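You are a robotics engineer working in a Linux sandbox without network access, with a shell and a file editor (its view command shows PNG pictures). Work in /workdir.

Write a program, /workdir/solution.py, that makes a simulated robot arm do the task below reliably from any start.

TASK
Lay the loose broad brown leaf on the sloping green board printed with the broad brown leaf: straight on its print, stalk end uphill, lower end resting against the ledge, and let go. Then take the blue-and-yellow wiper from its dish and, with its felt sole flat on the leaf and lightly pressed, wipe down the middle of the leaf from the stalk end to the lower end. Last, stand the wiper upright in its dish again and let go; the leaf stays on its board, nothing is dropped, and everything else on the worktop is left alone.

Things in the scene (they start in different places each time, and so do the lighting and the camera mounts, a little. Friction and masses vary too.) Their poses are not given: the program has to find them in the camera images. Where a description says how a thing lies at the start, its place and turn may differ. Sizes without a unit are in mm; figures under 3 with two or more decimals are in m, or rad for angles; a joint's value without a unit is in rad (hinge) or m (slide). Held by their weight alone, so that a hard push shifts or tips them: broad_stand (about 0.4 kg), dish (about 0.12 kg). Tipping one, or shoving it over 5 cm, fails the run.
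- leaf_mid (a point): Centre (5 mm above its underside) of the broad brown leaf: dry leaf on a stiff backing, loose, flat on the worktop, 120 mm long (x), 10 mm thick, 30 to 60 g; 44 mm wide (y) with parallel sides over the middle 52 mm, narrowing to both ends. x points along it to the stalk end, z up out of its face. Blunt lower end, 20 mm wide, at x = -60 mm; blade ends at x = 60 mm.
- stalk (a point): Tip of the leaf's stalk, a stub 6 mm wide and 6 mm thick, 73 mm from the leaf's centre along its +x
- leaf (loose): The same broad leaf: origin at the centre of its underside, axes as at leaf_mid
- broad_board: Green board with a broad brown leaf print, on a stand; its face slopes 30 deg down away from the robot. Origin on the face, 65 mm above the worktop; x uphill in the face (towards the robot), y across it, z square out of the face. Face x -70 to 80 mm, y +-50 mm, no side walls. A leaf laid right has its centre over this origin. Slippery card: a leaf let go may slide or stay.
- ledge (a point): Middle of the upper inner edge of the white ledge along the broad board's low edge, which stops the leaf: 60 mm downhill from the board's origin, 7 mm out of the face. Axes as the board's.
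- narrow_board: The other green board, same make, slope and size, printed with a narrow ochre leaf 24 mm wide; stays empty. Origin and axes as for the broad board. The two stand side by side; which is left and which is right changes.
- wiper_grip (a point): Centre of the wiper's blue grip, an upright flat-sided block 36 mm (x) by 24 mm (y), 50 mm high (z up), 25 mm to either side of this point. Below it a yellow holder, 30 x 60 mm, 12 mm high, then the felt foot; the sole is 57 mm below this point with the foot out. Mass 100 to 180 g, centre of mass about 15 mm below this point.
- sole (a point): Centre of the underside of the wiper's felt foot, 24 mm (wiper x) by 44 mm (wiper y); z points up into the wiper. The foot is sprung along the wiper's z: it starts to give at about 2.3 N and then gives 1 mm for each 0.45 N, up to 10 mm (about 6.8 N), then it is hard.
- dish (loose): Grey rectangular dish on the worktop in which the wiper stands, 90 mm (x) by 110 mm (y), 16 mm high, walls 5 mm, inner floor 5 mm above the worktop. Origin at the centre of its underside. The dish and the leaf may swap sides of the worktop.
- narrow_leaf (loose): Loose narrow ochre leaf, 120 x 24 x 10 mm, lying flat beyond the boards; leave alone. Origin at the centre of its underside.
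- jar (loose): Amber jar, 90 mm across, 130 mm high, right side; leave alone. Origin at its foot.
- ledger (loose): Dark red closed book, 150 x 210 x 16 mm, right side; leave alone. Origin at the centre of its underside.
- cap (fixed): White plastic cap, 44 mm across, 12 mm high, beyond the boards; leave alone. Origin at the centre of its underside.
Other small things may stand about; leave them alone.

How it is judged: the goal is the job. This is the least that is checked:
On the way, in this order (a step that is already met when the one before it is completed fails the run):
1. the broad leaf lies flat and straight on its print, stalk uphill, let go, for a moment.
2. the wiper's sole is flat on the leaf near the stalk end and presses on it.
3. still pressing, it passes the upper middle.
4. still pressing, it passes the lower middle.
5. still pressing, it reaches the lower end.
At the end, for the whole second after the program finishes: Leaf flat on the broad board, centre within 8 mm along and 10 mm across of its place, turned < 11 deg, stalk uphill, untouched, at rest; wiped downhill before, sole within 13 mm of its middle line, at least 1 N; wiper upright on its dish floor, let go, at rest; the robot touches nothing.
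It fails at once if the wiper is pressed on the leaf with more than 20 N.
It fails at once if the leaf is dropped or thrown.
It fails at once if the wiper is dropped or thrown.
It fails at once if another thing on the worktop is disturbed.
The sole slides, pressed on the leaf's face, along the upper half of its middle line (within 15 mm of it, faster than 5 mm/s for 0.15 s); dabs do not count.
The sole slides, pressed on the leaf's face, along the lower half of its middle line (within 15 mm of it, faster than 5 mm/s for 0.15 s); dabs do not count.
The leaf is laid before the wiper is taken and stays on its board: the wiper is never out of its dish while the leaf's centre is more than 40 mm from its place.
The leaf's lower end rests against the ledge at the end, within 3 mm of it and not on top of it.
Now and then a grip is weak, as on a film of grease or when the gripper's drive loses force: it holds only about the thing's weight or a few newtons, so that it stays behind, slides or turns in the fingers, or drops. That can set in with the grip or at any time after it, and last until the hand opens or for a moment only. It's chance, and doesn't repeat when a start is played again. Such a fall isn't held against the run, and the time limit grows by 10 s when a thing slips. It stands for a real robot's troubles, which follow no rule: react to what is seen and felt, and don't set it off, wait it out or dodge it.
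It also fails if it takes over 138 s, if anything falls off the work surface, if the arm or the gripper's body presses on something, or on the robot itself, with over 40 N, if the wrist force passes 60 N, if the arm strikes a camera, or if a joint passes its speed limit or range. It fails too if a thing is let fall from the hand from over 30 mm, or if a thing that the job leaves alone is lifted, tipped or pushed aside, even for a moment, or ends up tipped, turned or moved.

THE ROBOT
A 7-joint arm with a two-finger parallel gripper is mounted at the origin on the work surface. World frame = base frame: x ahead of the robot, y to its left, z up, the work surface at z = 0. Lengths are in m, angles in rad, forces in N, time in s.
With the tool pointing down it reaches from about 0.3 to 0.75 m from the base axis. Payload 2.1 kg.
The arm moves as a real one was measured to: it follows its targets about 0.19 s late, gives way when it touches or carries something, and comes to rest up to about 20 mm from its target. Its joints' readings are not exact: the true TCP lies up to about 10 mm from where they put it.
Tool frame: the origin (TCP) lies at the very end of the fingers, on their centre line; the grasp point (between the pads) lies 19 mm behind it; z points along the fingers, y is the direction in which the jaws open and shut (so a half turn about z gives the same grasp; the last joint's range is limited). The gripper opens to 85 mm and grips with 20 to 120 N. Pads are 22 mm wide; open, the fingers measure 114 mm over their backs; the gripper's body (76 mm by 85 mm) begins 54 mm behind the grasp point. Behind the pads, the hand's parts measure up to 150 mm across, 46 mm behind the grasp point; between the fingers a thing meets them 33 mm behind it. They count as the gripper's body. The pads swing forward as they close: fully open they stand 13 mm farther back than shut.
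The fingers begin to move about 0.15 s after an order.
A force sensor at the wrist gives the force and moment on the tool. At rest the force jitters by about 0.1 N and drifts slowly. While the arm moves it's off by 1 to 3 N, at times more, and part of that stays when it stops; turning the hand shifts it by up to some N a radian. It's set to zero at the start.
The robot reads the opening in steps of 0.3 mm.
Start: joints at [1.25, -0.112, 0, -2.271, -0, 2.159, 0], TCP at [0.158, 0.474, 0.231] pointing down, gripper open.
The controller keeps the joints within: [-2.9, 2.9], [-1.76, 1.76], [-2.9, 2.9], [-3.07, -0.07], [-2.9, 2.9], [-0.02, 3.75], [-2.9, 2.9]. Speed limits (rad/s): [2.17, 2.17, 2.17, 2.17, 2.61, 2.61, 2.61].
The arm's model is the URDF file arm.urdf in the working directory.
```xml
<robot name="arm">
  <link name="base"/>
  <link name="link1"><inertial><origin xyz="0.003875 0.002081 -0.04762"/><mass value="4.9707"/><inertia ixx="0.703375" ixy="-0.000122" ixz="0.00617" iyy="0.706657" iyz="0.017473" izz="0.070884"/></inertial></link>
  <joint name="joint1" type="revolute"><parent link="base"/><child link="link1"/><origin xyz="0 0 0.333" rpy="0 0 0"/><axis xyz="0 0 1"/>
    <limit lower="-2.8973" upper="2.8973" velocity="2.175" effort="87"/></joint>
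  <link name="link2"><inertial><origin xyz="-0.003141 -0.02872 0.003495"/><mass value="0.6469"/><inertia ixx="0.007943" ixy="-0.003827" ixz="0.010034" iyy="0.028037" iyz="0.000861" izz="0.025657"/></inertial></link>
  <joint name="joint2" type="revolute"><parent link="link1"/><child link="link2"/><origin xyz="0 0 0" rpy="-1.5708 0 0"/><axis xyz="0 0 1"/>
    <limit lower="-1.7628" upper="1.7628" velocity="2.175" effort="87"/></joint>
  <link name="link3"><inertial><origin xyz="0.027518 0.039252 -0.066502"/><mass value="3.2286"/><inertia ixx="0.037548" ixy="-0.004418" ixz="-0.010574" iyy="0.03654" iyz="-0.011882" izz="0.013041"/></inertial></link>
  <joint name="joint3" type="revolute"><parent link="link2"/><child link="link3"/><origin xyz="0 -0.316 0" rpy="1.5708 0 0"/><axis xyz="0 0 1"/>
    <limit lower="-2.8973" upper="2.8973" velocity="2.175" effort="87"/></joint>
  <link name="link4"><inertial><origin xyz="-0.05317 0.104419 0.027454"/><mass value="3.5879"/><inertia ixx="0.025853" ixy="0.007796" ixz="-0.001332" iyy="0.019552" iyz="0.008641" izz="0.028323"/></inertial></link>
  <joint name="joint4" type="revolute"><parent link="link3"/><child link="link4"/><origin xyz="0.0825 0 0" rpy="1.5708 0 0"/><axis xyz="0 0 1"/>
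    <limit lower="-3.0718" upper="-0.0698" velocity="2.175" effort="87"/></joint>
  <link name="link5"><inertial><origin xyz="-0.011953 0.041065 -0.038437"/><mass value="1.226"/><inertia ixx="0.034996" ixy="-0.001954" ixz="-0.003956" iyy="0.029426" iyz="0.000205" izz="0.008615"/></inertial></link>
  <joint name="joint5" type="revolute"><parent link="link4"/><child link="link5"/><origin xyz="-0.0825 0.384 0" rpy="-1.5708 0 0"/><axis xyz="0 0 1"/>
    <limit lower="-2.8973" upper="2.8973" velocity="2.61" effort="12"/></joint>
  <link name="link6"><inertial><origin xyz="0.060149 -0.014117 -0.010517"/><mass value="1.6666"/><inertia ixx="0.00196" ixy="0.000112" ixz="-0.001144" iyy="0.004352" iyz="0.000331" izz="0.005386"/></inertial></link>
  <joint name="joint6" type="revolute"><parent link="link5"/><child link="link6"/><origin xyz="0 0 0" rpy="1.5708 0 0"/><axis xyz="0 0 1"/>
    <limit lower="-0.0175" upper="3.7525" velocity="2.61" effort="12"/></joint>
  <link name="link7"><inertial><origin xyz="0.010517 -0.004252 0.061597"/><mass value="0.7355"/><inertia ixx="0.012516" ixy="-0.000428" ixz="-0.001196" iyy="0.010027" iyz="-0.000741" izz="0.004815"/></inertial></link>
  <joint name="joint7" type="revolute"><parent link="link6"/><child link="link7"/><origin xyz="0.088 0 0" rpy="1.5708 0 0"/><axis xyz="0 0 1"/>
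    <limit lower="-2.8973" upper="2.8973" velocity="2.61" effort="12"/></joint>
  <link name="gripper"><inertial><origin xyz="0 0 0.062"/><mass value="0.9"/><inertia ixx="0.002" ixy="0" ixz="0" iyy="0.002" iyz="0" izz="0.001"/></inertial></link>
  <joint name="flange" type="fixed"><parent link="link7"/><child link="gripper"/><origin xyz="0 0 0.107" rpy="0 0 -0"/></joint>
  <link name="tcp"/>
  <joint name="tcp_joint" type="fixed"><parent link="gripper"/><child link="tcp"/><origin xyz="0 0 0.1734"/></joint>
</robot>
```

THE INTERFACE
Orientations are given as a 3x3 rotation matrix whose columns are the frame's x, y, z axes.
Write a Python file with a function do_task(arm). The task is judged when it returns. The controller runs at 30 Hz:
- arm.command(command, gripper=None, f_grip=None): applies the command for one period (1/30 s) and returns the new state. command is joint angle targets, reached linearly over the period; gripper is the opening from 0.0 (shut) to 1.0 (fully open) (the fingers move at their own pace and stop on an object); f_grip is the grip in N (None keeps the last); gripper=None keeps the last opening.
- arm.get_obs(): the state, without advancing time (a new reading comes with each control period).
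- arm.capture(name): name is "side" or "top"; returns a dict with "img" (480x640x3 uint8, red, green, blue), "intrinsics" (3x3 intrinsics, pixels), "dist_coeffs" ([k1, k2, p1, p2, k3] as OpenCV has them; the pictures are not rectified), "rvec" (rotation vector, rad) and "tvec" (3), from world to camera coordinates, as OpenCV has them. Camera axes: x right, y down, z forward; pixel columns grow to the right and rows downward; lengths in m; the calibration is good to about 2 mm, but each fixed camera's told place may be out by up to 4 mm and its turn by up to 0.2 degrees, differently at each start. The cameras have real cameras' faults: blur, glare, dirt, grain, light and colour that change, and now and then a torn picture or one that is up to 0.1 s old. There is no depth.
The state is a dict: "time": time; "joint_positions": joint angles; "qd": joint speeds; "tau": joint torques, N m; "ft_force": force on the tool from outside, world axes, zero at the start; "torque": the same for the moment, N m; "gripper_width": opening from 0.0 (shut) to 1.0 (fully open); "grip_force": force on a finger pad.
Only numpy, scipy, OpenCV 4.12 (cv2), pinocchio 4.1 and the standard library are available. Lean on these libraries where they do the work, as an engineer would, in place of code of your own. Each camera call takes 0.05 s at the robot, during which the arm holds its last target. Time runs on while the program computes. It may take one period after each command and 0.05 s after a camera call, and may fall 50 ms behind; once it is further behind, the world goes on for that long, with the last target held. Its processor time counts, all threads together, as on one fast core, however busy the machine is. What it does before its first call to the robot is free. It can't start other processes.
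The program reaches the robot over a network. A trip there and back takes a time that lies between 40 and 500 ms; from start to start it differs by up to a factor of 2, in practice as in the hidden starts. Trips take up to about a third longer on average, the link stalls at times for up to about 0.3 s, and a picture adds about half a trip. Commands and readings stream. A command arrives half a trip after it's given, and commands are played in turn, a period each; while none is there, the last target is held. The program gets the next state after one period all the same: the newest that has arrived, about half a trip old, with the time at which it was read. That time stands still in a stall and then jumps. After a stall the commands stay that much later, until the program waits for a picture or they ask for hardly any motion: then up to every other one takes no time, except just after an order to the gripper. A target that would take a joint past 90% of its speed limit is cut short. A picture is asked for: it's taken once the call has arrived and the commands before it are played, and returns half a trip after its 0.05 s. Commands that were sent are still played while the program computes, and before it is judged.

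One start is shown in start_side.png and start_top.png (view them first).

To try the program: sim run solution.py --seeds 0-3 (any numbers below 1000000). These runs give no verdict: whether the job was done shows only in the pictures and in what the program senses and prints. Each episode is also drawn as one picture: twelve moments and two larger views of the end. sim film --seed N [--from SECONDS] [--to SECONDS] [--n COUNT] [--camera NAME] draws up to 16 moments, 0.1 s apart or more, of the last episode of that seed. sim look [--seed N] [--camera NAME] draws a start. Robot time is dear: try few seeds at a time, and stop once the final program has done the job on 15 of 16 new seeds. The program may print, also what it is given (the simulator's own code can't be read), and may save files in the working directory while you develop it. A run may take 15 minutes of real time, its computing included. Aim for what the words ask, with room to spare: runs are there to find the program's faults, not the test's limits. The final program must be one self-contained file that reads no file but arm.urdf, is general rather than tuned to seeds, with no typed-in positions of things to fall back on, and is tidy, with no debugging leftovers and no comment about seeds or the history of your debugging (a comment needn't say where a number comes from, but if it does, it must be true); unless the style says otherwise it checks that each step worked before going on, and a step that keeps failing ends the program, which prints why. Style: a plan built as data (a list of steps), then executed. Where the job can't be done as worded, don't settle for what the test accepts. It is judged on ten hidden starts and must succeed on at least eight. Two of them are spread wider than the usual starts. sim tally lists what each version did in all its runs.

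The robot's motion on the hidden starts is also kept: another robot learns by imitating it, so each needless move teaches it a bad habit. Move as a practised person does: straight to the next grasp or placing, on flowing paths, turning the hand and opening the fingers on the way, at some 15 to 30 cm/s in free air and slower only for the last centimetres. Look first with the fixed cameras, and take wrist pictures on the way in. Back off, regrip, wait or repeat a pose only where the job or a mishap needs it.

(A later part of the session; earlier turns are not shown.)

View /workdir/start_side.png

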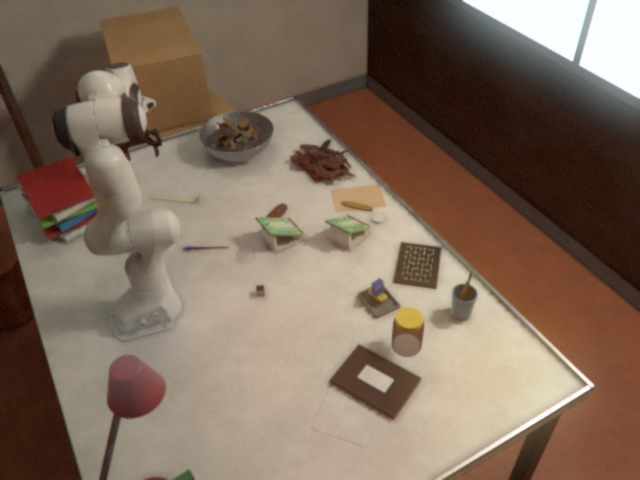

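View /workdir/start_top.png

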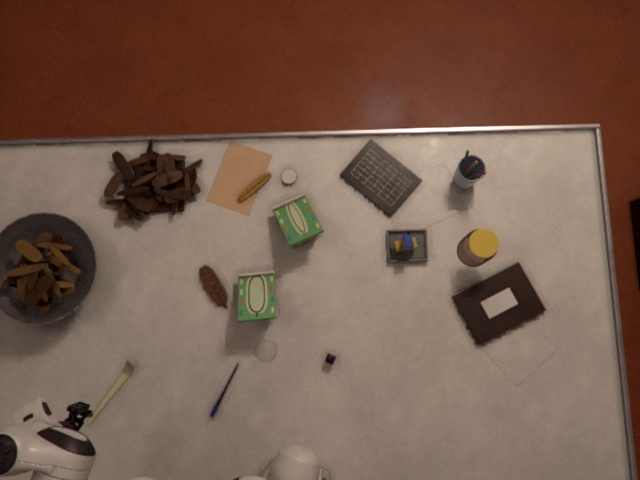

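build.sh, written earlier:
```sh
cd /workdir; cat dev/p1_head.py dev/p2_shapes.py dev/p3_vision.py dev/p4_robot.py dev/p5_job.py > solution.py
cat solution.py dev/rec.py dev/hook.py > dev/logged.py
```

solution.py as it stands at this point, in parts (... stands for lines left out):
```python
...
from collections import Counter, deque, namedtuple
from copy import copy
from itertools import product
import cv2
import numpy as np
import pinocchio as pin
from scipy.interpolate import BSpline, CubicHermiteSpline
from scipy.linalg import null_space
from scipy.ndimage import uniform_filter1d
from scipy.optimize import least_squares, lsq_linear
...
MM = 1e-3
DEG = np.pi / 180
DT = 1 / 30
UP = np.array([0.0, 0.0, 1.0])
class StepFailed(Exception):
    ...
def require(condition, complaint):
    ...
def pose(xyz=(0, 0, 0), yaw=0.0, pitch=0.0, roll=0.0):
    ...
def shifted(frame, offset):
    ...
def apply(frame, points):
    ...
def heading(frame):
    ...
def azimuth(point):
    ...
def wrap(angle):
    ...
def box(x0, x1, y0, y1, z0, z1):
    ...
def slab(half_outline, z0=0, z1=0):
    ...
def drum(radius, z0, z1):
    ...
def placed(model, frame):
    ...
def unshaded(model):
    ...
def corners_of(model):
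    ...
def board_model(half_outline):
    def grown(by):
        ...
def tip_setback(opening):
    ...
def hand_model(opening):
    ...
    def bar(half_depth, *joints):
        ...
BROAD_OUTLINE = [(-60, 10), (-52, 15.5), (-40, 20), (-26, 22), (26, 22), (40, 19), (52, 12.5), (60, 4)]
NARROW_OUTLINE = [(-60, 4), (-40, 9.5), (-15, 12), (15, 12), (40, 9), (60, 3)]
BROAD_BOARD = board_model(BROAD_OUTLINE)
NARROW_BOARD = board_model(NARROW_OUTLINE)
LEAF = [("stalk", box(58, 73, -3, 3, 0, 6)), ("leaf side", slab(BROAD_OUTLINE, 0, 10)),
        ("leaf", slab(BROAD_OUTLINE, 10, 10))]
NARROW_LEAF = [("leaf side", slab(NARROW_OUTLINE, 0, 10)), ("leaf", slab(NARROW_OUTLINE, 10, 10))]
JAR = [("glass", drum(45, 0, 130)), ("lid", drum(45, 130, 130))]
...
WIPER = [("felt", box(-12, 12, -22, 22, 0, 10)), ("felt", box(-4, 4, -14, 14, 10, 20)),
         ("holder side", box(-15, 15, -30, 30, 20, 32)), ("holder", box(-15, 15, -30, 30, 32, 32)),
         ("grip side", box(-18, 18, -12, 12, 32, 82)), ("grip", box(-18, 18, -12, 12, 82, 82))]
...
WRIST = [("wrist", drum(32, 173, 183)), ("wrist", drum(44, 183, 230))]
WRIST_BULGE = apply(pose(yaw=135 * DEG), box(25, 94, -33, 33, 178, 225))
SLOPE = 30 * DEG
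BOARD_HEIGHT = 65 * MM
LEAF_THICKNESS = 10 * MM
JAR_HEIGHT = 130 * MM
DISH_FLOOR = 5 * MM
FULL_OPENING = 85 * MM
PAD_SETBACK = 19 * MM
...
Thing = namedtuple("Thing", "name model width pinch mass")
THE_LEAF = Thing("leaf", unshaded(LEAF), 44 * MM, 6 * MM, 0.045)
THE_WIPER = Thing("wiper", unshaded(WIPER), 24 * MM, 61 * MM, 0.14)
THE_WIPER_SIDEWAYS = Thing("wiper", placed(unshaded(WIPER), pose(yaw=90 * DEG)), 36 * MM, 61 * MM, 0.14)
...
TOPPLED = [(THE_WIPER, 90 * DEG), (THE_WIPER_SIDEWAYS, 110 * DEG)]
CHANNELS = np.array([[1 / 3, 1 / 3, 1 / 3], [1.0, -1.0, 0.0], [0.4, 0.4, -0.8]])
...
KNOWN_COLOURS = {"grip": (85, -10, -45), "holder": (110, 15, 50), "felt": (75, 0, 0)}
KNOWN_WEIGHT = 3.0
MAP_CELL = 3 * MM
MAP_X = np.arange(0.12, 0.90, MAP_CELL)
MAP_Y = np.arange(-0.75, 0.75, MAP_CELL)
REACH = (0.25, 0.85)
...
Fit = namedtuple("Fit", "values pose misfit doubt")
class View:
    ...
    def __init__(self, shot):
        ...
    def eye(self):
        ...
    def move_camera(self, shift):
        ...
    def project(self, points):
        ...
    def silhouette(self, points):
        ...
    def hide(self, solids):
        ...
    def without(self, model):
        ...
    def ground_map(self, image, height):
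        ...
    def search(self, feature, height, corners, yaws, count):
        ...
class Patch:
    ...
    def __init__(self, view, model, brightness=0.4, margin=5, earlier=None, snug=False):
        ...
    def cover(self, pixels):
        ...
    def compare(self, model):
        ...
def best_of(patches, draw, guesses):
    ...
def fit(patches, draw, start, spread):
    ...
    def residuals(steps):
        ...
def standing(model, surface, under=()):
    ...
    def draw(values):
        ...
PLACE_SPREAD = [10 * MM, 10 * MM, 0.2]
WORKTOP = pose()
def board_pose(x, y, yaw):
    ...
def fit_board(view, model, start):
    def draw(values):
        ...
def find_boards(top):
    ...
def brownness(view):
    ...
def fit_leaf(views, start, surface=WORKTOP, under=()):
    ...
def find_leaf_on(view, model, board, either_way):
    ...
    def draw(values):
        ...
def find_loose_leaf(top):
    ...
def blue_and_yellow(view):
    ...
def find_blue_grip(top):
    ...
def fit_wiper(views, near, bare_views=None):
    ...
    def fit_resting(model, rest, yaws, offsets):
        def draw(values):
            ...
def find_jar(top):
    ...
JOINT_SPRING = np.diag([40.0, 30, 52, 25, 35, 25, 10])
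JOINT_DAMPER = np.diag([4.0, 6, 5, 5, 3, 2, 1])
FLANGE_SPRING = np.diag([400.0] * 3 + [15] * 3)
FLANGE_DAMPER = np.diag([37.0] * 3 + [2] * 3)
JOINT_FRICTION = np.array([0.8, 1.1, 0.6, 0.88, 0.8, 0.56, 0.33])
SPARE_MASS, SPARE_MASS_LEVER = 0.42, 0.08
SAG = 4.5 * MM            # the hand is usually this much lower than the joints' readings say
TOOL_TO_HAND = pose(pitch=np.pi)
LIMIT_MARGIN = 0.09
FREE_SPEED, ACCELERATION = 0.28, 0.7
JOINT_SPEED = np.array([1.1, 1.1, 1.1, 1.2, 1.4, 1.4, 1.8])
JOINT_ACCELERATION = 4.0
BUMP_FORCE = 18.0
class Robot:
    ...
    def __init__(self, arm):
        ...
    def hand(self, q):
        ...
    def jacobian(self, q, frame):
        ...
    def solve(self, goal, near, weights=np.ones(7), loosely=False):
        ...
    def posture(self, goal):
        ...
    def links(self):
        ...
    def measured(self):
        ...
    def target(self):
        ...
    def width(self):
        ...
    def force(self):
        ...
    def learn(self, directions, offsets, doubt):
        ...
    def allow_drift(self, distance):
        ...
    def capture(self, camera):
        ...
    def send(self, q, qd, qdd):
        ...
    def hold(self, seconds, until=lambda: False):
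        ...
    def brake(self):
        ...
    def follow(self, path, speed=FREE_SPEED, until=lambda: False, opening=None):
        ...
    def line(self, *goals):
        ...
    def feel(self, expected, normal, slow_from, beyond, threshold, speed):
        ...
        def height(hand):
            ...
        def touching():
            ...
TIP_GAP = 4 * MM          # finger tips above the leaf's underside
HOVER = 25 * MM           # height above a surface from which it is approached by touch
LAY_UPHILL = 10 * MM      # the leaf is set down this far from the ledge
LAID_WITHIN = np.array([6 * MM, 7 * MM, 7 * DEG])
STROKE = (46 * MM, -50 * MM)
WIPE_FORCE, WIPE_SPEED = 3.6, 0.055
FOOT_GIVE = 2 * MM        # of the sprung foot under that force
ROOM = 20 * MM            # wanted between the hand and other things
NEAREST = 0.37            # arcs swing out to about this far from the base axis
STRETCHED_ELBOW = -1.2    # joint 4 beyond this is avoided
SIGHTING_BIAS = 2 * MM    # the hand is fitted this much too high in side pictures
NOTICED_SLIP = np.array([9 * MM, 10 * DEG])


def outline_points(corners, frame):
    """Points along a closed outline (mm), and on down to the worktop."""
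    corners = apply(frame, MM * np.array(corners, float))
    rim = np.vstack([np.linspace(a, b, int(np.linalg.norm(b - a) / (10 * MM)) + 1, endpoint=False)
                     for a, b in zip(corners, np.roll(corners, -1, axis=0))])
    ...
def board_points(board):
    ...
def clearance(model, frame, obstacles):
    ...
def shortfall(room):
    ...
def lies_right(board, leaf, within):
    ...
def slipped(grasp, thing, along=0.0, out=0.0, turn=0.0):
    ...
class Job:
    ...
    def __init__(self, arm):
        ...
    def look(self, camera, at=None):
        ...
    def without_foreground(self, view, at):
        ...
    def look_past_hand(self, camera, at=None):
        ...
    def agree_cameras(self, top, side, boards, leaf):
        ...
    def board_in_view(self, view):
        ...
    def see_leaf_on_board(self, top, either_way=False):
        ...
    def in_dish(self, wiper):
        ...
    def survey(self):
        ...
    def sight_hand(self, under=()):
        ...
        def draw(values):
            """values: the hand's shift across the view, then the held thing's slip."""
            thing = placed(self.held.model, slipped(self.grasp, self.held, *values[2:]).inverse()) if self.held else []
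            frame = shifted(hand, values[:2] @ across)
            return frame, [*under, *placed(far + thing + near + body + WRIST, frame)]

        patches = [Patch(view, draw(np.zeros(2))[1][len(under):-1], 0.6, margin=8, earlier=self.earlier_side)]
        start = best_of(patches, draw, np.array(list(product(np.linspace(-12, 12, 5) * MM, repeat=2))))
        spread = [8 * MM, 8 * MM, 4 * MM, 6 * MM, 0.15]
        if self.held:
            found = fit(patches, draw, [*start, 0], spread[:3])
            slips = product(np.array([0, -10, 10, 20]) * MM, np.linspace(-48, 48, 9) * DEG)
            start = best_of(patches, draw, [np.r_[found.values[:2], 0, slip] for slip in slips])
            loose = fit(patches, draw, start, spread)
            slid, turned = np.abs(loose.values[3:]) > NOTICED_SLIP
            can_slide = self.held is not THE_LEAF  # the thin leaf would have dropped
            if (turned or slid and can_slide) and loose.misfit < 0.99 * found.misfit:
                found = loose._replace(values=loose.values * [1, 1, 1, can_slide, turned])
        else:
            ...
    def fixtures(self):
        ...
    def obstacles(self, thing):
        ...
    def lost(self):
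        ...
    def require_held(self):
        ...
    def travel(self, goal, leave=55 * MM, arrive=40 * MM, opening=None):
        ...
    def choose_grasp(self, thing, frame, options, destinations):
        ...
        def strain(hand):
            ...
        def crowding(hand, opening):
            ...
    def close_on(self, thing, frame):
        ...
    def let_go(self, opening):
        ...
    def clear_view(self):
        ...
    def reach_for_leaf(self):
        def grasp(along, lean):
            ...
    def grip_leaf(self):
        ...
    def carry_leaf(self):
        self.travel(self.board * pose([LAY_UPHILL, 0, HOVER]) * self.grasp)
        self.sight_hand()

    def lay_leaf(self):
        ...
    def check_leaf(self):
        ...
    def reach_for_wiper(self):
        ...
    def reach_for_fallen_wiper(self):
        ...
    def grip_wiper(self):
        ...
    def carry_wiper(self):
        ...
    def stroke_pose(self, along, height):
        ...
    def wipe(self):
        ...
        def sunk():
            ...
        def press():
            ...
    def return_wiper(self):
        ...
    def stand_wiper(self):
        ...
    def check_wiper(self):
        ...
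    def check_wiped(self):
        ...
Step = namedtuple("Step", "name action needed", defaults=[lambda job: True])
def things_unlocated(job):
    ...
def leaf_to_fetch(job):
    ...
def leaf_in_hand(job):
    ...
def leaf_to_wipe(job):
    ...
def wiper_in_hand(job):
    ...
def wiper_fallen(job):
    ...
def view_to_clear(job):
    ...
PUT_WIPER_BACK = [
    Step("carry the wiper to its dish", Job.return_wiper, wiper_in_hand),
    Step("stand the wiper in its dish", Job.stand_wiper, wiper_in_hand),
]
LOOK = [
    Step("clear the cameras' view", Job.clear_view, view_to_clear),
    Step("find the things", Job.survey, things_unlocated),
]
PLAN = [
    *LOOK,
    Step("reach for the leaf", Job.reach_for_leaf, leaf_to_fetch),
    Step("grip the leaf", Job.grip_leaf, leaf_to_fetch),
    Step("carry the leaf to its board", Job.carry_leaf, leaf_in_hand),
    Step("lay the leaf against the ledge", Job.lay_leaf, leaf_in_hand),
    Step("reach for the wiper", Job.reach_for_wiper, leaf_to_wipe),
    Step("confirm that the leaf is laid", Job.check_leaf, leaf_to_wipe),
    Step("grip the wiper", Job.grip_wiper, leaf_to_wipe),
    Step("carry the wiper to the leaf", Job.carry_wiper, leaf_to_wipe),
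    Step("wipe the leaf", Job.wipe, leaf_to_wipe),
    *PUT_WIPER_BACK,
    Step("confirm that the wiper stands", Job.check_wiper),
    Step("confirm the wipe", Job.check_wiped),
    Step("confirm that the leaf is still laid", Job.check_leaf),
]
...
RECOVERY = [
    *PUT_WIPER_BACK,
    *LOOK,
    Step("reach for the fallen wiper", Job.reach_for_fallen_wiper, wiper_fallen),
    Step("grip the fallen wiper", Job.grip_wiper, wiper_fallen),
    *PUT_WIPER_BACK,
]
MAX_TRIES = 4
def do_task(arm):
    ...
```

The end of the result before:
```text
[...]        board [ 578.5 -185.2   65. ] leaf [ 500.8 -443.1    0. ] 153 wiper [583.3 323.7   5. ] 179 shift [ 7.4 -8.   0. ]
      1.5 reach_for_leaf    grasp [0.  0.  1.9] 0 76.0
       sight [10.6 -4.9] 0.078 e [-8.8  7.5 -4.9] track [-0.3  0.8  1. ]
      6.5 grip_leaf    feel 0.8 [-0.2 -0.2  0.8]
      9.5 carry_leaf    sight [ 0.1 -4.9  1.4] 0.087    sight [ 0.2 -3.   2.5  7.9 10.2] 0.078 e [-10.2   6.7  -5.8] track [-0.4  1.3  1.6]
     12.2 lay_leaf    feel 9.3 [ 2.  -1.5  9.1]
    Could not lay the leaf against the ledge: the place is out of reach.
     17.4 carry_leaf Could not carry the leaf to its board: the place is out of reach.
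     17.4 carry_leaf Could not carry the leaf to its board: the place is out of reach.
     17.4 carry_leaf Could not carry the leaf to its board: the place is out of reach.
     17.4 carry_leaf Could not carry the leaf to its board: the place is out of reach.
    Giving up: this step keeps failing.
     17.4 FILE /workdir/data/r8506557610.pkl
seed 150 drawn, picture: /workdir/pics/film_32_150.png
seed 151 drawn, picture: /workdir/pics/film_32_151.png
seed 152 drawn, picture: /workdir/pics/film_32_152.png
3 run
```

```bash
cd /workdir && python3 dev/fits.py 152; cat dev/fits.py; cat dev/tslip.py; grep -h "carry_leaf" data/all.txt | grep -o "sight.*"
```

View /workdir/pics/film_32_152.png

View /tmp/m.png

```text
import pickle,sys,cv2,numpy as np
rows=[]
for s in sys.argv[1:]:
    d=pickle.load(open(f'/workdir/data/run{s}.pkl','rb'));row=[]
    for k,parts in d['fits']:
        c=np.clip(np.vstack(parts[-14:]).mean(0).astype(int)-[30,26],0,400+np.array([180,20]));im=d['pics'][k][2]['img'][c[1]:c[1]+60,c[0]:c[0]+60]
        im=cv2.resize(np.uint8(255*(im/255)**.7),None,fx=3,fy=3,interpolation=cv2.INTER_CUBIC);raw=im.copy()
        for p in (parts if len(parts)<13 else [p for p in parts[:-12]]+parts[-12:]):cv2.polylines(im,[np.int32(cv2.convexHull(np.float32((p-c+.5)*3-.5))*16)],True,(255,255,0),1,cv2.LINE_AA,4)
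        row.append(np.vstack([raw,im]))
    while len(row)%10:row.append(row[0]*0)
    rows+=[np.hstack(row[i:i+10]) for i in range(0,len(row),10)]
cv2.imwrite('/tmp/m.png',np.vstack(rows)[...,::-1])
exec(open('dev/replay.py').read())
f0=fit;R=[]
def fit(*a):r=f0(*a);R.append(r);return r
E_=[];fa=0;miss=0;n=0
for s,k,d,st in sights(sys.argv[1:]):
    if st['held']!='wiper':continue
    print(s,k,end=': ')
    for out,turn in((0,0),(0,18),(0,-18),(12,-28),(-12,20)):
        j=job_for(d,st);j.robot.errors=st['errors'].copy();j.grasp=slipped(j.grasp,j.held,0,-out*MM,-turn*DEG);R.clear()
        t=j.sight_hand(st['under']);a,b=R;print('(%d,%d)>%3.0f %3.0f %3.0f %.2f %d|'%(out,turn,*(b.values[2:]*[1e3,1e3,57.3]),b.misfit/a.misfit,t),end='');E_.append(b.values[4]*57.3-turn);fa+=t and not turn;miss+=bool(turn) and not t
    print()
print('rms',np.sqrt(np.mean(np.square(E_))),'false',fa,'miss',miss)
sight [ 2.1  1.9 -2.9  2.8  0.2] 0.091 e [-3.6  4.  -3.8] track [-0.7 -0.5  1.4]
sight [ 1.4 -1.5  1.5 -0.5 -0.3] 0.115 e [-7.7  4.7 -4.7] track [-0.2 -1.   1.1]
sight [ -0.6 -17.9   1.2   6.4  -6. ] 0.084 e [  4.3  13.7 -10.9] track [-0.2 -0.1  1.1]
sight [-0.  -4.4 -0.2 -0.4 -1.9] 0.062 e [-5.4  3.8 -4.8] track [ 0.2 -0.9  0.8]
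sight [ 0.6 -0.4  3.1] 0.079    sight [ 1.1  0.9  1.   5.2 -1.2] 0.073 e [-4.2  1.7 -5.7] track [-1.  -0.9  1.9]
sight [2.3 0.3 4. ] 0.094    sight [2.  2.5 6.3 5.4 2. ] 0.090 e [-3.9  4.3 -4.8] track [ 0.3 -2.   1.2]
sight [-1.3 -0.9  2.4] 0.065    sight [-1.4 -0.   2.   1.8 -0.2] 0.065 e [-2.1  5.8 -5.7] track [-0.1 -0.5  1. ]
sight [ 0.2 -0.9  1.9] 0.090    sight [ 0.6  1.  -0.8  7.5 -0.6] 0.079 e [-6.2  6.8 -5.1] track [ 0.2 -0.2  0.9]
sight [-1.9 -4.9  4.8] 0.114    sight [-1.  -0.7  4.   7.7  2. ] 0.101 e [-7.5  1.6 -6.3] track [-1.2  0.6  1. ]
sight [ 2.4 -5.3  1.5] 0.115    sight [ 2.5 -3.6  0.2  4.1  0.5] 0.113 e [-8.   4.4 -4.8] track [0.4 0.5 1. ]
sight [ 0.1 -4.9  1.4] 0.087    sight [ 0.2 -3.   2.5  7.9 10.2] 0.078 e [-10.2   6.7  -5.8] track [-0.4  1.3  1.6]
```

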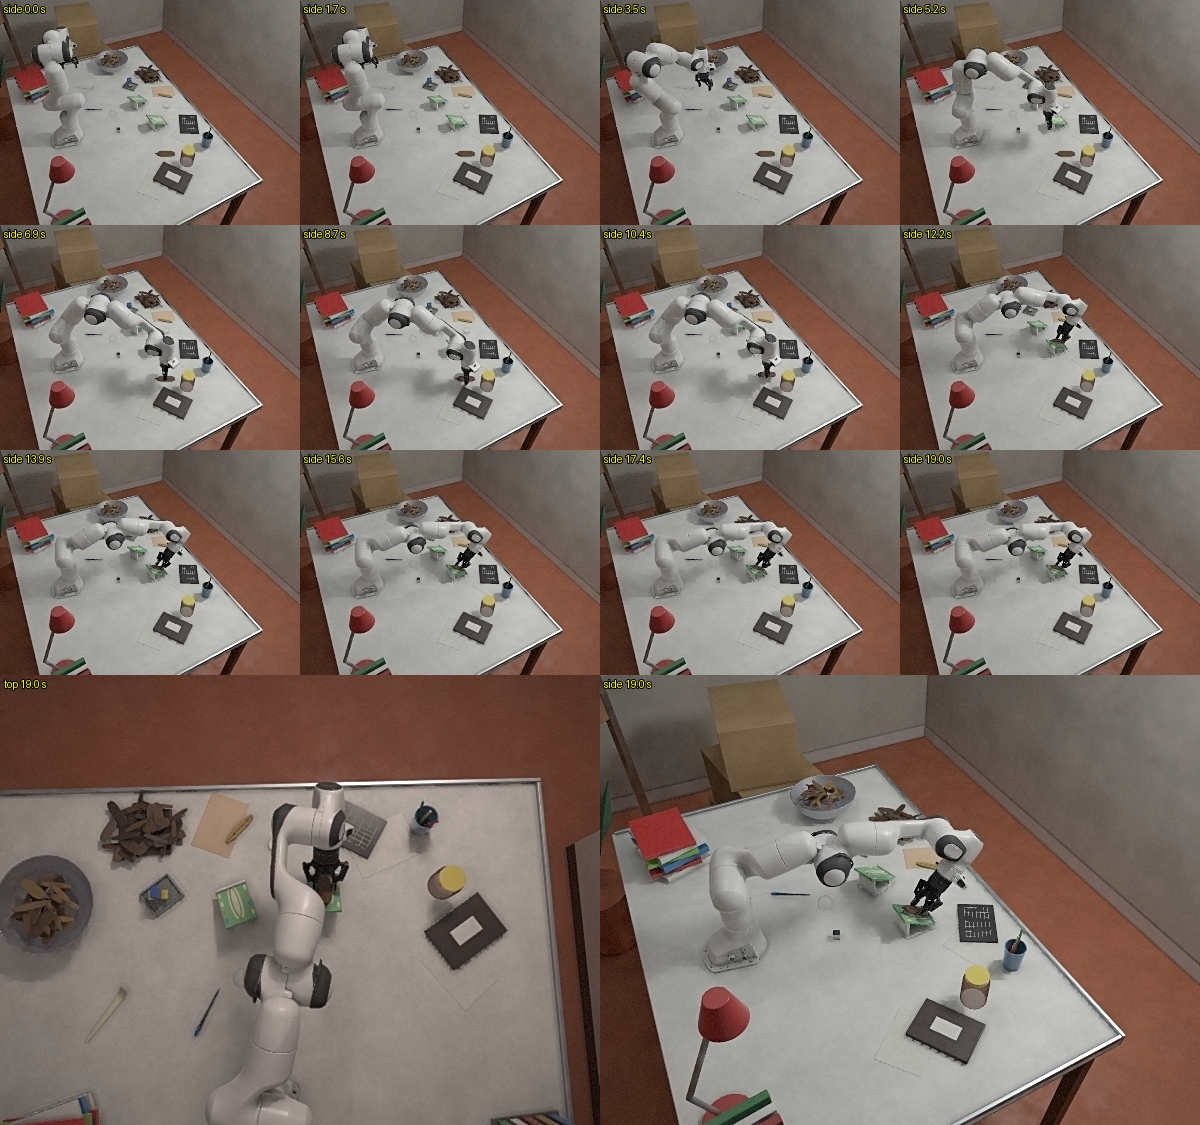

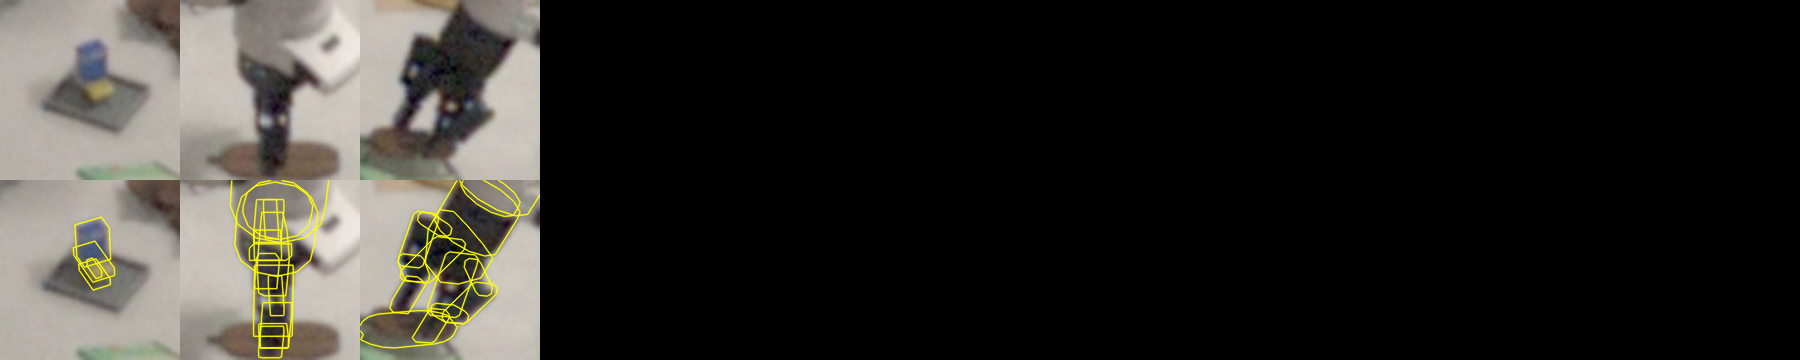

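```bash
cd /workdir && python3 - <<'P'
p='dev/p5_job.py';s=open(p).read()
s=s.replace("""NOTICED_SLIP = np.array([9 * MM, 10 * DEG])
""","""# Slides and turns in the fingers that are believed. The thin leaf cannot slide out without
# dropping, and its shadow can pass for a small turn.
NOTICED_SLIP = {"wiper": (9 * MM, 10 * DEG), "leaf": (np.inf, 18 * DEG)}
""").replace("""            slid, turned = np.abs(loose.values[3:]) > NOTICED_SLIP
            can_slide = self.held is not THE_LEAF  # the thin leaf would have dropped
            if (turned or slid and can_slide) and loose.misfit < 0.99 * found.misfit:
                found = loose._replace(values=loose.values * [1, 1, 1, can_slide, turned])
""","""            slid, turned = np.abs(loose.values[3:]) > NOTICED_SLIP[self.held.name]
            if (slid or turned) and loose.misfit < 0.99 * found.misfit:
                found = loose._replace(values=loose.values * [1, 1, 1, self.held is not THE_LEAF, turned])
""").replace("""        self.travel(self.board * pose([LAY_UPHILL, 0, HOVER]) * self.grasp)
        self.sight_hand()
""","""        \"\"\"A turn in the fingers is made up for if the arm can; otherwise the leaf settles when let go.\"\"\"
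        self.travel(self.board * pose([LAY_UPHILL, 0, HOVER]) * self.grasp)
        straight = self.grasp
        if self.sight_hand() and self.robot.posture(self.board * pose([-HOVER, 0, HOVER]) * self.grasp) is None:
            self.grasp = straight
""")
open(p,'w').write(s)
P
cat > dev/inj2.sh <<'S'
# usage: inj2.sh seed file_with_extra_code
cd /workdir; sh dev/build.sh; cat solution.py $2 dev/rec.py dev/hook.py > dev/inj_$1.py
sim run dev/inj_$1.py --seeds $1 > /tmp/inj$1.txt 2>&1; mv $(grep -o '/workdir/data/r[0-9]*.pkl' /tmp/inj$1.txt) data/run$1.pkl; cat /tmp/inj$1.txt
S
cat > dev/x_askew.py <<'P'

_n=[]
def lay_leaf(job):
    b=job.board
    if not _n:job.board=b*pose([0,.012,0],.2)
    _n.append(1);Job.lay_leaf(job);job.board=job.leaf=b
PLAN[:]=[s._replace(action=lay_leaf) if s.action is Job.lay_leaf else s for s in PLAN]
P
sh dev/inj2.sh 152 dev/x_askew.py
```

```text
seed 152: ran (59.67 s, 2.46 s of it while the program computed)
  peaks (forces smoothed over 0.04 s; joint_speed as a share of its limit): {'wrist_N': 9.13, 'joint_speed': 0.54}
  printed:
      0.0 survey    WIPER [583.3 323.7 179.4] 0.127 up
       board [ 578.5 -185.2   65. ] leaf [ 500.8 -443.1    0. ] 153 wiper [583.3 323.7   5. ] 179 shift [ 7.4 -8.   0. ]
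      1.5 reach_for_leaf    grasp [0.  0.  1.9] 0 76.0
       sight [10.6 -4.9] 0.078 e [-8.8  7.6 -4.9] track [-0.3  0.8  1. ]
      6.5 grip_leaf    feel 0.8 [-0.2 -0.3  0.8]
      9.5 carry_leaf    sight [ 0.  -5.   1.3] 0.088    sight [ 0.2 -3.1  2.2  8.  10.3] 0.078 e [-11.3   5.8  -6.3] track [-0.4  1.3  1.6]
     12.2 lay_leaf    feel -1.3 [-0.2 -0.6 -1.3]
     16.1 reach_for_wiper    grasp [-7.7  0.  43.6] 24 56.0
     19.0 check_leaf    LEAF [-1.3 13.4 14.6] board moved [ 2.6  0.4 -0.3]
    Could not confirm that the leaf is laid: the leaf does not lie straight on its print.
     19.8 clear_view  21.9 survey    LEAF [-0.2 12.8 13.2] board moved [-0.  -0.  -0.1]
       WIPER [583.4 323.7 179.7] 0.084 up
       board [ 581.  -184.9   65. ] leaf [ 581.2 -197.6   64.9] -168 wiper [583.4 323.7   5. ] 180 shift [ 7.4 -8.   0. ]
     23.9 reach_for_leaf    grasp [0.  0.  1.9] 0 76.0
       sight [0.  0.2] 0.085 e [-11.1   5.9  -6.2] track [-1.2  0.1  1.6]
     27.5 grip_leaf    feel -1.4 [-0.4 -0.9 -1.4]
     30.9 carry_leaf    sight [-0.1 -2.1  4. ] 0.091    sight [ 0.1 -0.1  3.3  6.   1.9] 0.086 e [-12.6   3.8  -4.1] track [ 0.4 -0.8 -0. ]
     32.9 lay_leaf    feel 0.3 [-0.2 -0.1  0.3]
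     36.8 reach_for_wiper    grasp [-7.7  0.  43.6] 24 56.0
     39.7 check_leaf    LEAF [-2.2  0.7 -0.5] board moved [ 1.3 -0.6 -0.3]
     40.4 grip_wiper  42.0 carry_wiper    sight [ 0.2 -0.3  0.6] 0.066    sight [ 0.2 -1.4  0.5 -1.9 -1.4] 0.065 e [-12.8   4.1  -4.6] track [-1.1 -1.6  1. ]
     45.5 wipe    feel 0.1 [-1.9 -0.6 -0.7]
     49.5 return_wiper    sight [-4.5 -2.6  0.8] 0.096    sight [-2.7 -0.9 -0.7  5.8  0.4] 0.091 e [-12.9   0.5  -7.9] track [ 0.2 -1.1  0.7]
     52.9 stand_wiper    feel -3.3 [ 0.1  1.  -3.6]
     56.5 check_wiper    WIPER [586.  315.5 169.3] 0.117 up
     57.4 check_wiped  57.4 check_leaf    LEAF [-2.8  0.7 -0.8] board moved [-1.9 -0.1 -0.7]
    The leaf is laid and wiped, and the wiper is back in its dish.
     58.2 FILE /workdir/data/r8719830535.pkl
seed 152 drawn, picture: /workdir/pics/film_33_152.png
1 run
```

```bash
cd /workdir && cat > dev/x_turn.py <<'P'

_n=[]
def grip_wiper(job):
    Job.grip_wiper(job)
    if not _n:job.grasp=slipped(job.grasp,job.held,0,-.006,-20*DEG)
    _n.append(1)
PLAN[:]=[s._replace(action=grip_wiper) if s.action is Job.grip_wiper else s for s in PLAN]
P
sh dev/inj2.sh 153 dev/x_turn.py
```

```text
seed 153: ran (69.58 s, 3.4 s of it while the program computed)
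  peaks (forces smoothed over 0.04 s; joint_speed as a share of its limit): {'wrist_N': 11.6, 'joint_speed': 0.69}
  printed:
      0.0 survey    WIPER [469.4 318.9 139.4] 0.106 up
       board [467.7 125.   65. ] leaf [ 466.6 -240.2    0. ] 157 wiper [469.4 318.9   5. ] 139 shift [-3.3 -5.9  0. ]
      1.5 reach_for_leaf    grasp [0.  0.  1.9] 0 76.0
       sight [ 2.1 -0.2] 0.102 e [-1.2  1.7 -4.4] track [-0.  -0.   0.4]
      5.7 grip_leaf    feel -0.1 [-0.6 -0.9 -0.1]
      8.6 carry_leaf    sight [ 3.7 -0.9 -1.9] 0.094    sight [ 3.9 -0.3 -4.1  3.6  0.5] 0.091 e [-4.1  3.5 -3.8] track [ 0.  -0.6  1.1]
     11.8 lay_leaf    feel 1.0 [1.  0.4 1. ]
     14.9 reach_for_wiper    grasp [ 0.  0. 42.] 0 56.0
     16.7 check_leaf    LEAF [12.6  1.  -0.3] board moved [0.6 0.3 0.2]
    Could not confirm that the leaf is laid: the leaf does not lie straight on its print.
     17.4 clear_view  19.3 survey    LEAF [10.4 -1.2  1.7] board moved [-0.1 -0.  -0. ]
       WIPER [469.5 318.8 139.6] 0.082 up
       board [468.3 125.3  65. ] leaf [459.2 125.5  70.2] -172 wiper [469.5 318.8   5. ] 140 shift [-3.3 -5.9  0. ]
     21.2 reach_for_leaf    grasp [0.  0.  1.9] 0 76.0
       sight [1.3 0.8] 0.063 e [-4.4  4.5 -3.1] track [ 0.2 -1.6  0.7]
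     23.7 grip_leaf    feel 0.7 [0.9 3.3 0.7]
     26.6 carry_leaf    sight [-0.7 -0.7 -8. ] 0.120    sight [ -0.5   0.2 -11.3   5.3   0.9] 0.114 e [-4.4  4.6 -3.8] track [ 0.3 -0.9  1.6]
     28.4 lay_leaf    feel -0.1 [-0.7  2.7 -0.1]
     31.8 reach_for_wiper    grasp [ 0.  0. 42.] 0 56.0
     33.5 check_leaf    LEAF [14.5  3.6 -0.8] board moved [1.3 0.3 0.2]
    Could not confirm that the leaf is laid: the leaf does not lie straight on its print.
     34.2 clear_view  36.2 survey    LEAF [14.6  3.5 -0.9] board moved [ 0.  -0.   0.1]
       WIPER [469.5 318.7 139.4] 0.079 up
       board [469.7 125.5  65. ] leaf [457.6 120.5  72.3] -174 wiper [469.5 318.7   5. ] 139 shift [-3.3 -5.9  0. ]
     38.1 reach_for_leaf    grasp [0.  0.  1.9] 0 76.0
       sight [0.  0.5] 0.070 e [-4.   4.8 -3.6] track [ 0.2 -1.6  0.8]
     40.5 grip_leaf    feel 0.5 [0.8 3.6 0.5]
     43.5 carry_leaf    sight [ -0.5  -0.7 -11.6] 0.131    sight [ -0.4   0.3 -14.5   5.7   1.9] 0.123 e [-4.1  4.8 -4. ] track [ 0.4 -1.9  1.5]
     45.4 lay_leaf    feel 0.1 [-0.9  3.3  0.1]
     48.7 reach_for_wiper    grasp [ 0.  0. 42.] 0 56.0
     50.5 check_leaf    LEAF [15.5  3.6  0.9] board moved [2.3 0.4 0.1]
    Could not confirm that the leaf is laid: the leaf does not lie straight on its print.
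     51.2 clear_view  53.1 survey    LEAF [16.2  3.9  0.5] board moved [ 0.  -0.  -0.1]
       WIPER [469.4 318.9 139.6] 0.079 up
       board [472.  125.8  65. ] leaf [458.6 120.3  73.1] -173 wiper [469.4 318.9   5. ] 140 shift [-3.3 -5.9  0. ]
     55.0 reach_for_leaf    grasp [0.  0.  1.9] 0 76.0
       sight [0.4 0.6] 0.086 e [-3.9  5.2 -3.7] track [ 0.2 -0.7  1.4]
     57.5 grip_leaf    feel 0.4 [1.  3.  0.4]
     60.5 carry_leaf    sight [ -0.6  -0.4 -12.6] 0.137    sight [ -0.4   0.  -14.1   2.8   1.7] 0.135 e [-3.9  5.2 -4.1] track [ 0.4 -2.   1.5]
     62.3 lay_leaf    feel -0.2 [-0.6  3.4 -0.2]
     65.6 reach_for_wiper    grasp [ 0.  0. 42.] 0 56.0
     67.3 check_leaf    LEAF [16.   4.   0.8] board moved [2.5 0.3 0.3]
    Could not confirm that the leaf is laid: the leaf does not lie straight on its print.
    Giving up: this step keeps failing.
     68.1 FILE /workdir/data/r8792483849.pkl
seed 153 drawn, picture: /workdir/pics/film_34_153.png
1 run
```

```bash
cd /workdir && cat > dev/zoom.py <<'P'
import pickle,sys,cv2,numpy as np
d=pickle.load(open(f'/workdir/data/run{sys.argv[1]}.pkl','rb'));row=[]
for k,parts in d['fits']:
    if len(parts)!=4:continue
    c=(np.vstack(parts).mean(0)-35).astype(int);im=d['pics'][k][2]['img'][c[1]:c[1]+70,c[0]:c[0]+70]
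    im=cv2.resize(np.uint8(255*(im/255)**.8),None,fx=6,fy=6,interpolation=cv2.INTER_CUBIC);raw=im.copy()
    for p in parts:cv2.polylines(im,[np.int32(cv2.convexHull(np.float32((p-c+.5)*6-.5))*16)],True,(255,255,0),1,cv2.LINE_AA,4)
    row.append(np.vstack([raw,im]))
cv2.imwrite('/tmp/m.png',np.hstack(row[:4])[...,::-1])
P
python3 dev/zoom.py 153; cat dev/tleaf.py dev/replay.py
```

View /tmp/m.png

```text
exec(open('dev/replay.py').read())
f0=fit;R=[]
def fit(*a):r=f0(*a);R.append(r.misfit);return r
for s in (3,4,5,6,109,112,116,118):
    d=pickle.load(open(f'data/run{s}.pkl','rb'));st=d['sights'][0];n=[i for i,t in d['notes'] if t=='check_leaf'][0]
    for k,(i,cam,sh,o) in enumerate(d['pics']):
        if k<2 or (i>=n and cam=='top') or k==len(d['pics'])-2 or (s==5 and i>=n and k<7):
            j=job_for(d,st);j.robot.arm.p[cam]=sh;j.robot.arm.o=o;j.robot.errors=d['sights'][-1]['errors'];v=j.look_past_hand(cam,j.board.translation);b=j.board;R.clear();t=time.process_time()
            ok=j.see_leaf_on_board(v);B,L=j.board,j.leaf
            print(s,k,cam,ok,ok and ('%.2f %.2f'%(min(R[:2]),min(R[:2])/R[2]),L and np.r_[(B.inverse()*L).translation[:2]*1e3,heading(B.inverse()*L)*57.3],np.r_[(B.translation-b.translation)[:2]*1e3,wrap(heading(B)-heading(b))*57.3]),'%.2f'%(time.process_time()-t),end=' ')
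            R.clear();print('narrow',find_leaf_on(v,NARROW_BOARD,j.other_board,False)[1] is None,'%.2f'%(min(R[:2])/R[2]))
exec(open('dev/tv.py').read())
def job_for(d,st):
    P=d['pics'][st['pic']];a=Fake({'side':P[2]},P[3]);j=Job(a);j.camera_shift=st['shift'];j.board,j.other_board,j.jar=map(pin.SE3,st['fix'])
    j.held={'leaf':THE_LEAF,'wiper':THE_WIPER,None:None}[st['held']];j.grasp=pin.SE3(st['grasp']);j.earlier_side=View(P[2]);j.earlier_side.image=st['earlier'].astype(np.float32);return j
def sights(seeds):
    for s in seeds:
        d=pickle.load(open(f'data/run{s}.pkl','rb'))
        for k,st in enumerate(d['sights']):
            if st['pic']<len(d['pics']):yield s,k,d,st
```

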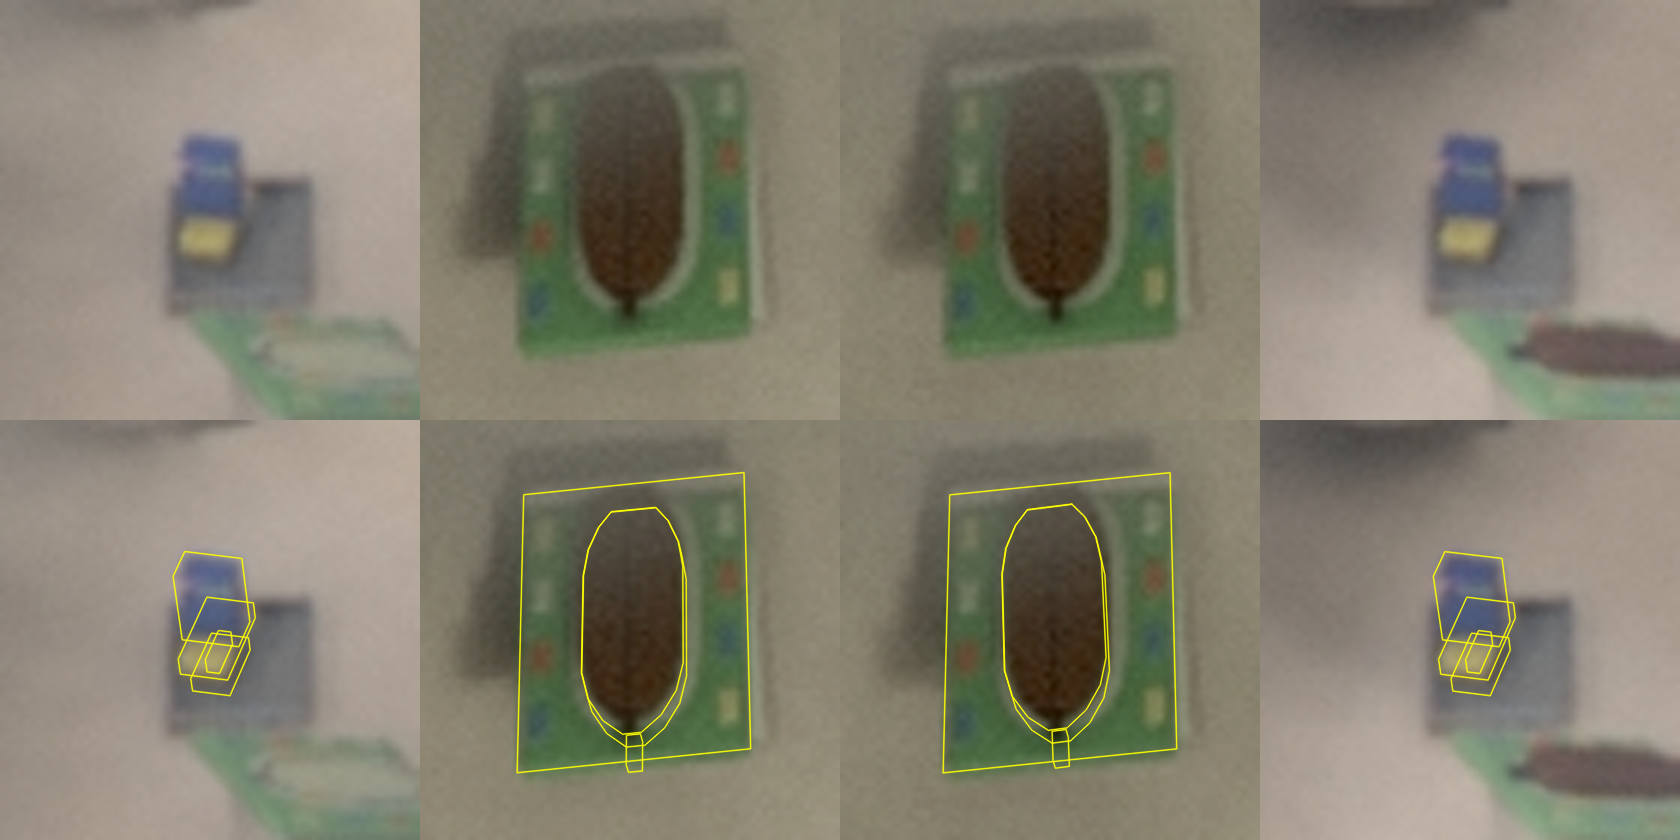

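```bash
cd /workdir && cat > dev/tleaf2.py <<'P'
exec(open('dev/replay.py').read())
np.set_printoptions(precision=1,suppress=True)
f0=fit;R=[]
def fit(*a):r=f0(*a);R.append(r.misfit);return r
def glare(v,b,k):
    if not k:return v
    v=copy(v);c=v.project(apply(b,MM*np.array([[[0,0,0],[-55,0,0],[60,10,0],[0,45,0]][k]],float)))[0];r,cc=np.mgrid[:480,:640]
    v.image=v.image.copy();v.image[...,0]+=np.float32(45*np.exp(-((r-c[1])**2+(cc-c[0])**2)/2/16**2));v.image[...,1:]*=np.float32(1-.5*np.exp(-((r-c[1])**2+(cc-c[0])**2)/2/16**2))[...,None];return v
for s in sys.argv[1:]:
    d=pickle.load(open(f'data/run{s}.pkl','rb'));st=d['sights'][0];n=[i for i,t in d['notes'] if t=='check_leaf'][0]
    ks=[k for k,p in enumerate(d['pics']) if p[1]=='top' and p[0]>=n]
    for k in [0]+ks[:1]+ks[-1:]:
        i,cam,sh,o=d['pics'][k]
        j=job_for(d,st);j.robot.arm.p[cam]=sh;j.robot.arm.o=o;j.robot.errors=d['sights'][-1]['errors'];v=j.look_past_hand(cam);b=j.board
        if not j.board_in_view(v):continue
        print(s,k,end=': ')
        for g in range(4):
            R.clear();B,L=find_leaf_on(glare(v,b,g),BROAD_BOARD,b,False)
            print('%.2f %.2f'%(min(R[:2]),min(R[:2])/R[2]),L and np.r_[(B.inverse()*L).translation[:2]*1e3,heading(B.inverse()*L)*57.3],end=' | ')
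        print()
P
cat > dev/par.sh <<'S'
# par.sh script args... : run each arg in parallel
s=$1; shift; for a in "$@"; do OMP_NUM_THREADS=1 python3 $s $a > /tmp/par_$a.txt 2>&1 & done; wait; for a in "$@"; do cat /tmp/par_$a.txt; done
S
sh dev/par.sh dev/tleaf2.py 3 4 6 109 112 116 118 150 151 152 153
```

```text
3 0: 0.12 1.56 None | 0.14 1.10 None | 0.17 1.37 None | 0.18 1.30 None | 
3 4: 0.04 0.23 [0.2 3.8 0.2] | 0.08 0.43 [ 2.1  4.1 -0.5] | 0.07 0.33 [-0.6  3.9  0.1] | 0.08 0.41 [-0.3  3.4  0.2] | 
3 9: 0.04 0.24 [0.5 4.2 0.7] | 0.08 0.42 [1.6 4.9 0.2] | 0.08 0.34 [-1.4  4.3  1.1] | 0.09 0.41 [-0.3  3.7  0.9] | 
4 0: 0.20 1.32 None | 0.21 1.01 None | 0.27 1.19 None | 0.22 0.83 None | 
4 4: 0.05 0.26 [-0.   2.1  0.4] | 0.10 0.47 [2.1 1.9 0.2] | 0.09 0.36 [-2.8  1.9  0.6] | 0.10 0.45 [-0.8  1.4  0.5] | 
4 9: 0.05 0.26 [-0.5  2.   0.5] | 0.10 0.47 [1.3 1.7 0.1] | 0.09 0.36 [-3.1  1.8  1.1] | 0.11 0.46 [-1.3  1.3  0.7] | 
6 0: 0.15 1.17 None | 0.18 1.07 None | 0.23 1.10 None | 0.24 1.13 None | 
6 4: 0.06 0.38 [-0.5  2.8 -0.7] | 0.11 0.55 [ 0.3  2.8 -0.6] | 0.10 0.44 [-3.6  3.2 -0.8] | 0.11 0.52 [-0.9  2.4 -0.7] | 
6 9: 0.07 0.40 [-0.7  2.6 -0.8] | 0.11 0.58 [ 0.1  2.7 -0.5] | 0.10 0.46 [-3.2  2.7 -1. ] | 0.12 0.55 [-0.9  2.3 -0.6] | 
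109 0: 0.13 1.47 None | 0.16 1.08 None | 0.20 1.27 None | 0.24 1.19 None | 
109 4: 0.04 0.21 [-0.3  1.4  1.5] | 0.08 0.39 [1.4 1.4 1.7] | 0.09 0.32 [-2.2  1.2  1.6] | 0.10 0.41 [-0.4  0.9  1.1] | 
109 8: 0.05 0.26 [-0.7  0.8  0.6] | 0.10 0.49 [1.1 0.9 0.4] | 0.09 0.35 [-3.   0.6  0.9] | 0.12 0.48 [-0.7  0.6  0.6] | 
112 0: 0.12 1.79 None | 0.15 1.27 None | 0.18 1.36 None | 0.19 1.41 None | 
112 4: 0.05 0.30 [ 0.3  2.8 -0.9] | 0.09 0.51 [ 2.   2.8 -0.9] | 0.08 0.40 [-0.7  3.4 -0.3] | 0.09 0.46 [-0.1  2.8 -0.5] | 
112 8: 0.05 0.30 [-0.   2.9 -0.8] | 0.09 0.51 [ 1.1  2.8 -0.6] | 0.09 0.40 [-0.8  3.4 -0.3] | 0.09 0.47 [-0.3  2.7 -0.6] | 
116 0: 0.12 1.35 None | 0.15 1.07 None | 0.18 1.12 None | 0.19 1.05 None | 
116 4: 0.05 0.37 [0.4 1.1 0.1] | 0.10 0.59 [ 2.1  1.4 -0.3] | 0.12 0.53 [-1.6  0.9 -0.1] | 0.12 0.58 [-0.7  0.8  0.4] | 
116 8: 0.05 0.39 [0.2 0.8 0.2] | 0.10 0.62 [ 2.   0.9 -0.1] | 0.12 0.54 [-1.3  0.6 -0.2] | 0.12 0.62 [0.6 0.2 0.1] | 
118 0: 0.12 1.02 None | 0.17 1.08 None | 0.23 1.18 None | 0.18 0.85 None | 
118 4: 0.07 0.39 [-0.9  2.7  1.7] | 0.12 0.56 [1.  2.6 1.4] | 0.13 0.51 [-3.   2.8  1.6] | 0.12 0.52 [-1.4  2.   1.5] | 
118 8: 0.08 0.49 [-1.   2.3  0.4] | 0.12 0.63 [0.5 2.5 0.6] | 0.15 0.63 [-3.9  2.3  0.1] | 0.14 0.65 [-1.4  1.9  0.6] | 
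150 0: 0.15 1.22 None | 0.19 1.02 None | 0.28 1.10 None | 0.29 1.10 None | 
150 4: 0.07 0.41 [ 0.1 -0.2  0.4] | 0.13 0.63 [ 2.7 -0.3  0.4] | 0.13 0.52 [-2.9 -0.2  0. ] | 0.16 0.62 [ 0.8 -0.7  0.4] | 
150 8: 0.06 0.39 [-0.3 -0.3  0. ] | 0.12 0.62 [ 5.5 -0.   0.2] | 0.13 0.52 [-3.7 -0.1  0.4] | 0.15 0.61 [ 0.9 -0.9  0.4] | 
151 0: 0.14 1.32 None | 0.18 1.09 None | 0.22 1.18 None | 0.17 0.95 None | 
151 4: 0.17 0.63 [0.1 0.8 0.6] | 0.22 0.75 None | 0.20 0.64 [-0.8  1.   1.1] | 0.23 0.71 [-0.   0.9  0.8] | 
151 8: 0.14 0.53 [-0.2  1.2 -0.8] | 0.19 0.68 [2.2 1.7 1.2] | 0.19 0.58 [-0.8  2.4  0.3] | 0.19 0.63 [-0.5  1.  -0.4] | 
152 0: 0.22 1.07 None | 0.20 1.20 None | 0.33 0.95 None | 0.31 1.03 None | 
152 4: 0.18 0.37 [-1.3 13.4 14.6] | 0.14 0.31 [ 1.3 14.3 13.6] | 0.28 0.51 [-2.8 13.1 16.6] | 0.25 0.50 [-0.8 14.6 15.9] | 
152 13: 0.14 0.51 [-2.8  0.5 -0.9] | 0.11 0.50 [-0.1  0.5 -0.1] | 0.25 0.65 [-4.   0.2 -1. ] | 0.22 0.66 [-2.9  0.5 -0.3] | 
153 0: 0.17 0.96 None | 0.20 0.83 None | 0.19 1.16 None | 0.29 1.06 None | 
153 4: 0.15 0.66 [12.6  1.  -0.3] | 0.21 0.76 None | 0.12 0.57 [ 1.6 -1.6 -0.6] | 0.21 0.73 [12.5 -1.3  2.7] | 
153 19: 0.15 0.68 [16.   4.   0.8] | 0.22 0.77 None | 0.12 0.59 [13.5  4.   0.8] | 0.21 0.77 None |
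```

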